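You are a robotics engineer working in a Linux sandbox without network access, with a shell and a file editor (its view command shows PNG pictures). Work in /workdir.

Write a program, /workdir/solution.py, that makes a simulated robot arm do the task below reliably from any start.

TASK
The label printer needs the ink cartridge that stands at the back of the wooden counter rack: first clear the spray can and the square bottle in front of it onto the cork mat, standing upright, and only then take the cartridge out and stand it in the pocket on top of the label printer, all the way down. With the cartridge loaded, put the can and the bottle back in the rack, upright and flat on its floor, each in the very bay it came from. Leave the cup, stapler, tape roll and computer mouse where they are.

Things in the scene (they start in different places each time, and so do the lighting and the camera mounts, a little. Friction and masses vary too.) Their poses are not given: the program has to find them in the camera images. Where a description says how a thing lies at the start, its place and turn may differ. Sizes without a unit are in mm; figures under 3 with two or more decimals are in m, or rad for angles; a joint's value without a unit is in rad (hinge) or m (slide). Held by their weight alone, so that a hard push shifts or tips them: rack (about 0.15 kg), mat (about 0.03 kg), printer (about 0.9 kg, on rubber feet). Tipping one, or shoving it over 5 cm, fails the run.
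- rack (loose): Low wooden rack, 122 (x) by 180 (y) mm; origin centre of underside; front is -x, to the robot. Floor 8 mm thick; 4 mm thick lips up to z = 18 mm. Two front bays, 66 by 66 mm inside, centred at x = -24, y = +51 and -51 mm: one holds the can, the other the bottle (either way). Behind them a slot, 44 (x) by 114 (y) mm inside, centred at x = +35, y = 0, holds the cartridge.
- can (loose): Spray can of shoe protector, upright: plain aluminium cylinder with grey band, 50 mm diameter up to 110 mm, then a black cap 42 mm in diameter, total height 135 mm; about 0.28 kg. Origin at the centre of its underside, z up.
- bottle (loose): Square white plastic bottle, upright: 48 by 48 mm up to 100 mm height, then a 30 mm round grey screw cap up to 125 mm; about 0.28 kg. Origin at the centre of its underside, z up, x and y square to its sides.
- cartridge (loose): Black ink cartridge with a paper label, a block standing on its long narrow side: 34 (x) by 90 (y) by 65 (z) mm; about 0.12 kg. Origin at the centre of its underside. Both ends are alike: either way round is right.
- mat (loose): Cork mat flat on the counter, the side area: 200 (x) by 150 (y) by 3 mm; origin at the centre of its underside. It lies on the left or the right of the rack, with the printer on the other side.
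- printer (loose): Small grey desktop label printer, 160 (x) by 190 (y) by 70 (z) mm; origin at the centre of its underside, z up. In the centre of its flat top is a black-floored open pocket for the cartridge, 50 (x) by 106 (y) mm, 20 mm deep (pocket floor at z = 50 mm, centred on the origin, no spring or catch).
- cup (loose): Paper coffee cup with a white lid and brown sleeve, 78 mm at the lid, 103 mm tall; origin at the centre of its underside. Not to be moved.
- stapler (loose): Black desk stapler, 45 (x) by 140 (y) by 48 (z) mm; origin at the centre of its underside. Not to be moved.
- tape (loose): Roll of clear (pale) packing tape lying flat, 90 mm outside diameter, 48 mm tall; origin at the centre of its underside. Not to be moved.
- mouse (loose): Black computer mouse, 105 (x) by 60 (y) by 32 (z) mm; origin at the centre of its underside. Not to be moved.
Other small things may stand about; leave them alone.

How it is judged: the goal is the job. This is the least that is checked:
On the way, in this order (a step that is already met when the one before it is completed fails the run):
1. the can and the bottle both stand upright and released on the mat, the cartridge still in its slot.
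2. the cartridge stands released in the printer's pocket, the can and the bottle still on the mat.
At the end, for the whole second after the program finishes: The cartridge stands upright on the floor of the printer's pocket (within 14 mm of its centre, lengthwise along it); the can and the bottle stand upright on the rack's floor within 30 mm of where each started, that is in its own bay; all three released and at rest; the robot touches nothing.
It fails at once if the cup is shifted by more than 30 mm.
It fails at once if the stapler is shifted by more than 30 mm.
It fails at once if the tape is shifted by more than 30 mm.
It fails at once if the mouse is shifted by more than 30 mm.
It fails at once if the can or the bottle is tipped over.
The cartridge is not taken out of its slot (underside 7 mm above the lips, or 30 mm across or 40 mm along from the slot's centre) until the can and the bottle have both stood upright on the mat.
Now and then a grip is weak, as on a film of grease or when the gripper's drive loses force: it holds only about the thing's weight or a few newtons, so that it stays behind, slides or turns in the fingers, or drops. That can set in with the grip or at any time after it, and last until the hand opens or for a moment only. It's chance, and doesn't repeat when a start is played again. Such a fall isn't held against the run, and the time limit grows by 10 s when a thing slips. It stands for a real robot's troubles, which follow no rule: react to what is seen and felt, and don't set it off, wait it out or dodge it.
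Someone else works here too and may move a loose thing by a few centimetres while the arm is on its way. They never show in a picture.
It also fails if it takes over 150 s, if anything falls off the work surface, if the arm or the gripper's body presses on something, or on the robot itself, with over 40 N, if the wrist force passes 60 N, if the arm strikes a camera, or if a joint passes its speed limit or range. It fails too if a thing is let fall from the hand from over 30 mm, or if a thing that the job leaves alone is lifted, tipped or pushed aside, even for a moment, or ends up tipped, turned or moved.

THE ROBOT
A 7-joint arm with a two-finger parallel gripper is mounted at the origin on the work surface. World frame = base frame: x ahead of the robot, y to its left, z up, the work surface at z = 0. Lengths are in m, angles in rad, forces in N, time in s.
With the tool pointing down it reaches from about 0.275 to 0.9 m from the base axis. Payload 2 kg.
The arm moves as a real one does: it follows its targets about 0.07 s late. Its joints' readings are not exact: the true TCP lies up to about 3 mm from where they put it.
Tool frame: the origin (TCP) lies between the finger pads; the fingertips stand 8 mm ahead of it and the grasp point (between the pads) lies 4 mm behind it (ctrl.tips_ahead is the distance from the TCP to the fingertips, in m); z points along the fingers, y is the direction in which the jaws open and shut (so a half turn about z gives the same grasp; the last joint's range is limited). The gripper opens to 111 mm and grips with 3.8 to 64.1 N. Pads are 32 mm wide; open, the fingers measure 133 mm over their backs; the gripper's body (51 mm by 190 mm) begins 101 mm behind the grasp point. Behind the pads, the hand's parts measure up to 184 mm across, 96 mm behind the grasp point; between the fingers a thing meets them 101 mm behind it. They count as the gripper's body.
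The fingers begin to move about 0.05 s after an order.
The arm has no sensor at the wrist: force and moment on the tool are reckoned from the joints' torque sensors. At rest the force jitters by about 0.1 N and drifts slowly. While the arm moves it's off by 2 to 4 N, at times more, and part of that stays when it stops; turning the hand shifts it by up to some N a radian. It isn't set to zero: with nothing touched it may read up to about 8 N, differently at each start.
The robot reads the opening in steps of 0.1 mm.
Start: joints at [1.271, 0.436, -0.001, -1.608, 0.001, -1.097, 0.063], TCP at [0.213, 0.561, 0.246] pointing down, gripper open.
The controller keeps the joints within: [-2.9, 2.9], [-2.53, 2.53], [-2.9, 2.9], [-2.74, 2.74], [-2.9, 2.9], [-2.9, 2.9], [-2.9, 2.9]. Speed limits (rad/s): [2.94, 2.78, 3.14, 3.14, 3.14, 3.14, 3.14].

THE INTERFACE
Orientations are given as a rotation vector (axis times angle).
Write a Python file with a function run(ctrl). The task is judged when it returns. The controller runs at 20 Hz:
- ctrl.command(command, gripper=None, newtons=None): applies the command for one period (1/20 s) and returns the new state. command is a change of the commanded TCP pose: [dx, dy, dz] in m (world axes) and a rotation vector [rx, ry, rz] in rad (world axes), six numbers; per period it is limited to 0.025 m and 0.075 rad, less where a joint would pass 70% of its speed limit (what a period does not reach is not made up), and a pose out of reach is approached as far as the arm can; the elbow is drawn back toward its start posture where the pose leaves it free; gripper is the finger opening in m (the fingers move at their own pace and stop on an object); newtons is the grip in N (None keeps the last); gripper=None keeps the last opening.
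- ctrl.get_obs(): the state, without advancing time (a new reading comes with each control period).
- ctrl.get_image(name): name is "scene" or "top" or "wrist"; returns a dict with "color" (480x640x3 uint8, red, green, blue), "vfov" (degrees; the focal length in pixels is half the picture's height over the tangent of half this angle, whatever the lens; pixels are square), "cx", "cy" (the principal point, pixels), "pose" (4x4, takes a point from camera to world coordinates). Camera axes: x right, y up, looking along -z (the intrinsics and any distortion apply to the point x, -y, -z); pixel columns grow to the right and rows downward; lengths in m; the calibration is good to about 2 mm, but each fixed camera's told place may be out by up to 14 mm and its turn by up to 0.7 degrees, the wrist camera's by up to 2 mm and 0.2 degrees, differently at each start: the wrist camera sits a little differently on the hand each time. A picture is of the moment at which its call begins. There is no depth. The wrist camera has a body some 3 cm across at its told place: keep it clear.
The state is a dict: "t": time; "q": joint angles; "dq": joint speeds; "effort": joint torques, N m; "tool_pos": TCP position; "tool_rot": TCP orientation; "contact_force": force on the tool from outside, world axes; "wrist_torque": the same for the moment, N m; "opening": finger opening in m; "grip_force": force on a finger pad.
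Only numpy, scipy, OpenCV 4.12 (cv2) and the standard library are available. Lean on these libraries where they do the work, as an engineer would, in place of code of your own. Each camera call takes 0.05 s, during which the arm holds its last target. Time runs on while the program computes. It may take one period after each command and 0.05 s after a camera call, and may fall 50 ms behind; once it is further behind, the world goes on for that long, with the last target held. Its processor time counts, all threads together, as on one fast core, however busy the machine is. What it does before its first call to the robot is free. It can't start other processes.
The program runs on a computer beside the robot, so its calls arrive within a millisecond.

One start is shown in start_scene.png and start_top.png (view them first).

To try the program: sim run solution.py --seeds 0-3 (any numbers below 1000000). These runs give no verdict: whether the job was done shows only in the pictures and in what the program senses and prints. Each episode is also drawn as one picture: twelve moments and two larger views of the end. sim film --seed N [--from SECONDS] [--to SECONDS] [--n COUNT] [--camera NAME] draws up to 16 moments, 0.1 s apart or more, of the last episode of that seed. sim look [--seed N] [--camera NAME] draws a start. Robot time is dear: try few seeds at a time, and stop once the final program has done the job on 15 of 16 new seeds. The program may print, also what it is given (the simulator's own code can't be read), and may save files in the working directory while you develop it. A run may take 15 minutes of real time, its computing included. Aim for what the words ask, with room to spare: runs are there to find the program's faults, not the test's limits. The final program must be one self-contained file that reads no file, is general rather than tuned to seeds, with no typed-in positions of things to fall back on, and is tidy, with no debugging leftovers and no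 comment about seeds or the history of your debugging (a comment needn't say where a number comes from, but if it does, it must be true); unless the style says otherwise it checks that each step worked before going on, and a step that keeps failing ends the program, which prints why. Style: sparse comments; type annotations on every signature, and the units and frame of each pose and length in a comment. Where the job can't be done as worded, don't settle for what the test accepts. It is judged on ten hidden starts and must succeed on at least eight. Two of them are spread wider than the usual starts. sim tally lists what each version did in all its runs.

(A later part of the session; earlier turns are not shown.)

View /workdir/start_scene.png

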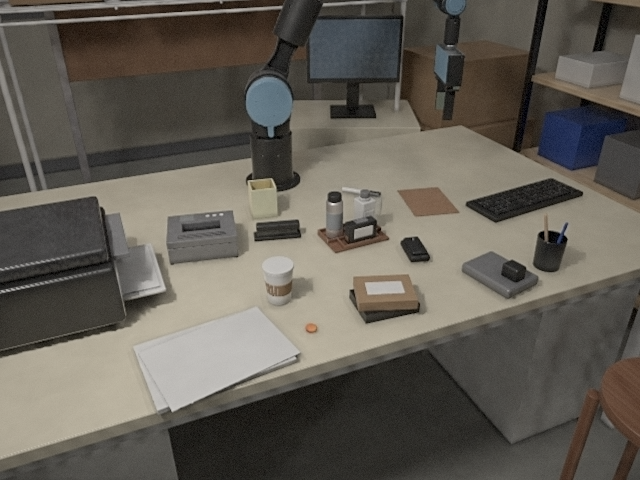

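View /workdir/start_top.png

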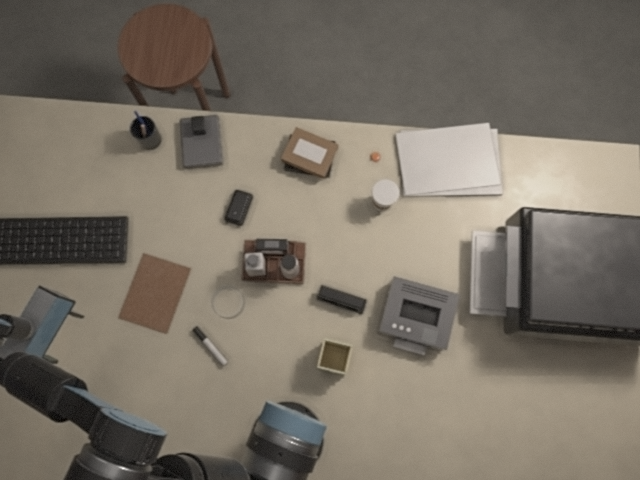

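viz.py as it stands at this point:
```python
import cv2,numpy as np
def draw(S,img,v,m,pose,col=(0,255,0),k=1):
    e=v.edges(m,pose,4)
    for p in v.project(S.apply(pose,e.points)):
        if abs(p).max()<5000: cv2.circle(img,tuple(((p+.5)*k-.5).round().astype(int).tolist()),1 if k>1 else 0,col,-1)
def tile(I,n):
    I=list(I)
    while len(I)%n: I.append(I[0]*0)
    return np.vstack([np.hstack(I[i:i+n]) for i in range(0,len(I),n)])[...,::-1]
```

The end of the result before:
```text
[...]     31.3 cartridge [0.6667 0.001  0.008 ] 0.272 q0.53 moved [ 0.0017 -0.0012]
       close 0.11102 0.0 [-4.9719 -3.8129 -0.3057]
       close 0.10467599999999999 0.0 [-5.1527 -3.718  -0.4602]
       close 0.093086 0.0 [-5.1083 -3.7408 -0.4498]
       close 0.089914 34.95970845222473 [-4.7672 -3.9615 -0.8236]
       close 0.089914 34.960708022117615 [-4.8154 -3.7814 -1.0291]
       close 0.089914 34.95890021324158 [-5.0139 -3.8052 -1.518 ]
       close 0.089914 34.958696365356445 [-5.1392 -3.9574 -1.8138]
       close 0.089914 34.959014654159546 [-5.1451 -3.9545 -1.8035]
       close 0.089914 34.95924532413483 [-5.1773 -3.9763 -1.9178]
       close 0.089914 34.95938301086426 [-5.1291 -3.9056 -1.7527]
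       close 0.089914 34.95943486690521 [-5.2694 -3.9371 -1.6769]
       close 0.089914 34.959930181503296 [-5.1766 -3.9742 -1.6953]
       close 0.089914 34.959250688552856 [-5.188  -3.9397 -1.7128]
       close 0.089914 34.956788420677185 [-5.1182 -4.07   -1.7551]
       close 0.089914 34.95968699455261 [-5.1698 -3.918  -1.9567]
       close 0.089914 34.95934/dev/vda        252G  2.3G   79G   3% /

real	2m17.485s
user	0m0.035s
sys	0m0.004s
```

```bash
cd /workdir; tail -c +14000 log1.txt | grep -v close | awk '!/^       [0-9]/ || NR%4==0' | cut -c1-130 | tail -90
cat > z.py <<'E'
import pickle,cv2,numpy as np,glob,sys
from viz import *
rec,st=pickle.load(open(sorted(glob.glob('data/run_*'))[-1],'rb'))
W=[r for r in rec if r[0]=='wrist' and r[2]]
ts=np.array([r[2]['t'] for r in W])
o=[W[np.abs(ts-t).argmin()][1]['color'][:400,90:550] for t in (8,10.6,11.6,13,19.5,22.5,23.6,24.8,31.3,34,37,47)]
cv2.imwrite('m1.png',tile(o,4))
E
python3 z.py
```

View /workdir/m1.png

```text
43671798706 [-5.2715 -3.9293 -1.8188]
       33.69 z0.048 [-0.0032  0.      0.0508] -0.071 q0.69 0.0899 35.0 [-4.2509 -4.1081 -3.9142]
       34.09 z0.102 [-0.007   0.      0.0535] -0.030 q0.81 0.0899 34.0 [-2.9994 -4.0981 -3.2271]
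       34.49 z0.124 [-0.0066  0.      0.0517] -0.024 q0.76 0.0899 34.0 [-4.4345 -4.6187 -2.41  ]
       34.89 z0.123 [-0.0067 -0.      0.0519] -0.025 q0.78 0.0899 34.0 [-3.0377 -5.5197 -2.8518]
       35.29 z0.124 [-0.0069  0.      0.0523] -0.025 q0.76 0.0899 34.0 [-3.6269 -5.6452 -2.6872]
       35.69 z0.124 [-0.0067  0.      0.0526] -0.033 q0.71 0.0899 34.0 [-3.1188 -4.8316 -2.1871]
       36.09 z0.124 [-0.0067 -0.      0.0527] -0.033 q0.74 0.0899 34.0 [-4.4777 -4.2894 -3.4376]
       36.49 z0.123 [-0.0067  0.      0.0529] -0.035 q0.74 0.0899 34.0 [-4.3603 -4.5082 -3.0318]
    36.9 printer [0.5378 0.238  0.    ] 0.244 q0.86 moved [ 0.0149 -0.0311]
       37.38 z0.123 [-0.0067 -0.      0.0531] -0.035 q0.77 0.0899 34.0 [-5.1085 -1.647  -3.447 ]
    38.0 printer [0.5368 0.2378 0.    ] 0.246 q0.84 moved [-0.001  -0.0003]
       38.63 z0.101 [-0.0067 -0.      0.0531] -0.036 q0.62 0.0899 34.0 [-3.466  -3.8903 -2.6432]
       down 0.0070 0.0080 [-0.4021  0.1054  0.283 ]
       down 0.0060 0.0081 [-0.6532 -0.1354 -0.0986]
       down 0.0050 0.0078 [-0.3756  0.3534  0.1885]
       down 0.0040 0.0072 [-0.4824  0.3294  0.5189]
       down 0.0030 0.0062 [-0.462   0.4156  0.2572]
       down 0.0020 0.0049 [-0.4538  0.1465  0.1205]
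       down 0.0010 0.0034 [-0.3112  0.4168  0.1456]
       down -0.0000 0.0020 [-0.2498  0.3517  0.0314]
       down -0.0010 0.0008 [-0.0991 -0.7209  4.6714]
       down -0.0020 -0.0001 [-1.1166  0.1271  4.7539]
       down -0.0030 -0.0010 [-0.7929 -0.1324  5.0344]
       down -0.0040 -0.0019 [-0.5382 -0.1125  4.8967]
       down -0.0050 -0.0029 [-0.3063 -0.0904  4.9217]
       down -0.0060 -0.0040 [-0.5705  0.0235  4.8142]
    41.1 cartridge [0.5351 0.2384 0.05  ] 0.282 q0.46 moved [-0.0017  0.0007]
    43.4 bottle [ 0.5522 -0.2349  0.003 ] 0.131 q0.74 moved [0. 0.]
    44.1 bottle [ 0.5523 -0.2349  0.003 ] 0.133 q0.72 moved [ 0.0001 -0.0001]
       46.29 z0.066 [-0.0043 -0.      0.0718] -0.019 q0.83 0.0478 35.0 [-4.8267 -3.867  -2.558 ]
       46.69 z0.104 [-0.0042  0.      0.0718] -0.019 q0.77 0.0478 35.0 [-3.6343 -3.8765 -4.9809]
       47.09 z0.148 [-0.0042  0.      0.0721] -0.021 q0.81 0.0478 35.0 [-4.7522 -3.7305 -3.0959]
       47.49 z0.146 [-0.0044  0.      0.0724] -0.020 q0.81 0.0478 35.0 [-5.5924 -5.9452 -3.0266]
       47.89 z0.147 [-0.0029  0.      0.0702] -0.023 q0.44 0.0478 35.0 [-4.0394 -5.0071 -3.3708]
       48.29 z0.147 [ 0.0008 -0.      0.0707] -0.054 q0.43 0.0478 35.0 [-4.1485 -5.1179 -2.8213]
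       48.69 z0.148 [-0.0044 -0.      0.0705] -0.014 q0.69 0.0478 35.0 [-4.5605 -4.3019 -4.0362]
       49.09 z0.147 [-0.0044  0.      0.0707] -0.013 q0.69 0.0478 35.0 [-3.6847 -4.6591 -2.6152]
    49.4 rack [ 0.6304 -0.0047  0.    ] 0.283 q0.96 moved [ 0.0004 -0.0011]
       49.89 z0.147 [-0.0045 -0.      0.0711] -0.015 q0.65 0.0478 35.0 [-3.4558 -5.6987 -2.5689]
    50.2 rack [ 0.6304 -0.0047  0.    ] 0.283 q0.98 moved [-0. -0.]
       50.67 z0.142 [-0.0035  0.      0.0719] -0.026 q0.67 0.0478 35.0 [-4.0442 -5.353  -0.7872]
       51.08 z0.105 [-0.0042  0.      0.0714] -0.019 q0.73 0.0478 35.0 [-3.9015 -3.4978 -1.8251]
       51.48 z0.079 [-0.004  -0.      0.0707] -0.018 q0.65 0.0478 35.0 [-4.2999 -3.428  -4.0464]
       down 0.0070 0.0081 [ 0.0249  0.0958 -0.0366]
       down 0.0060 0.0080 [-0.0651 -0.1622  0.427 ]
       down 0.0050 0.0076 [0.2099 0.0258 0.5552]
       down 0.0040 0.0068 [0.1682 0.0866 0.2386]
       down 0.0030 0.0056 [-0.0669 -0.1316  0.0172]
       down 0.0020 0.0042 [-0.1275 -0.2476 -0.2991]
       down 0.0010 0.0028 [ 0.1724 -0.7005  0.0272]
       down 0.0000 0.0016 [ 0.2756 -0.4672  0.2281]
       down -0.0010 0.0007 [-0.6884  1.4568 25.2736]
    53.6 bottle [0.5926 0.0372 0.008 ] 0.285 q0.55 moved [-0.0005 -0.0004]
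    55.3 can [ 0.452  -0.2478  0.003 ] -0.208 q0.60 moved [ 0.0001 -0.    ]
    56.0 can [ 0.4519 -0.2477  0.003 ] -0.443 q0.59 moved [-0.0001  0.    ]
      File "/workdir/dev.py", line 488, in run
        finally: pickle.dump((rec, states), open(name, 'wb'))
                 ~~~~~~~~~~~^^^^^^^^^^^^^^^^^^^^^^^^^^^^^^^^^
    OSError: [Errno 27] File too large
     35.00585338117702 [-6.6806 -0.2522  9.2422]
       58.17 z0.073 [-0.0025  0.      0.0697] 0.001 q0.55 0.0492 35.0 [-4.3347 -3.6184 -5.6983]
       58.58 z0.125 [-0.0028  0.      0.0729] -0.008 q0.54 0.0492 35.0 [-3.91   -4.3903 -5.6149]
       58.98 z0.154 [-0.0033 -0.      0.066 ] 0.021 q0.49 0.0492 35.0 [-4.169  -4.1919 -5.4107]
       59.38 z0.153 [-0.0038  0.      0.0809] -0.030 q0.60 0.0492 35.0 [-5.7172 -4.651  -4.1632]
       59.77 z0.153 [-0.0064 -0.      0.0846] -0.025 q0.41 0.0492 35.0 [-6.5582 -4.6564 -4.7963]
       60.17 z0.153 [-0.0009 -0.      0.0876] -0.075 q0.37 0.0492 35.0 [-5.9207 -5.0817 -4.6744]
       60.58 z0.153 [-0.0021 -0.      0.0789] -0.035 q0.53 0.0492 35.0 [-4.452  -4.714  -5.4702]
    61.1 rack [ 0.6295 -0.0051  0.    ] 0.284 q0.97 moved [-0.0009 -0.0004]
       61.38 z0.153 [-0.0024 -0.      0.0714] -0.006 q0.45 0.0492 35.0 [-4.6262 -4.7625 -4.8648]
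    61.9 rack [ 0.6294 -0.0051  0.    ] 0.285 q0.97 moved [-0.0001 -0.    ]
       62.16 z0.153 [-0.0027  0.      0.0642] 0.022 q0.46 0.0492 35.0 [-4.4835 -4.5181 -4.1993]
       62.56 z0.132 [-0.003  -0.      0.0676] 0.013 q0.43 0.0492 35.0 [-4.6113 -4.5834 -2.5587]
       62.96 z0.094 [-0.0022 -0.      0.0704] -0.003 q0.52 0.0492 35.0 [-3.5421 -4.1573 -4.7541]
       down 0.0070 0.0080 [-0.1292  0.0029  0.1286]
       down 0.0060 0.0080 [-0.0918 -0.2468  0.2435]
       down 0.0050 0.0077 [ 0.0667 -0.2717  0.2674]
       down 0.0040 0.0068 [0.1238 0.0532 0.4862]
       down 0.0030 0.0056 [-0.1538 -0.2139  0.3762]
       down 0.0020 0.0042 [-0.1703 -0.4472  0.4304]
       down 0.0010 0.0029 [-0.0697 -0.3741  0.4504]
       down 0.0000 0.0016 [ 0.1653 -0.0586  0.2486]
       down -0.0010 0.0008 [-2.6644  2.5806 24.0743]
    65.3 can [ 0.6205 -0.0611  0.008 ] 0.128 q0.55 moved [-0.0002 -0.0003]
seed 1 drawn, picture: /workdir/pics/film_26_1.png
1 run
Traceback (most recent call last):
  File "/workdir/z.py", line 3, in <module>
    rec,st=pickle.load(open(sorted(glob.glob('data/run_*'))[-1],'rb'))
           ~~~~~~~~~~~^^^^^^^^^^^^^^^^^^^^^^^^^^^^^^^^^^^^^^^^^^^^^^^^
_pickle.UnpicklingError: pickle data was truncated
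```

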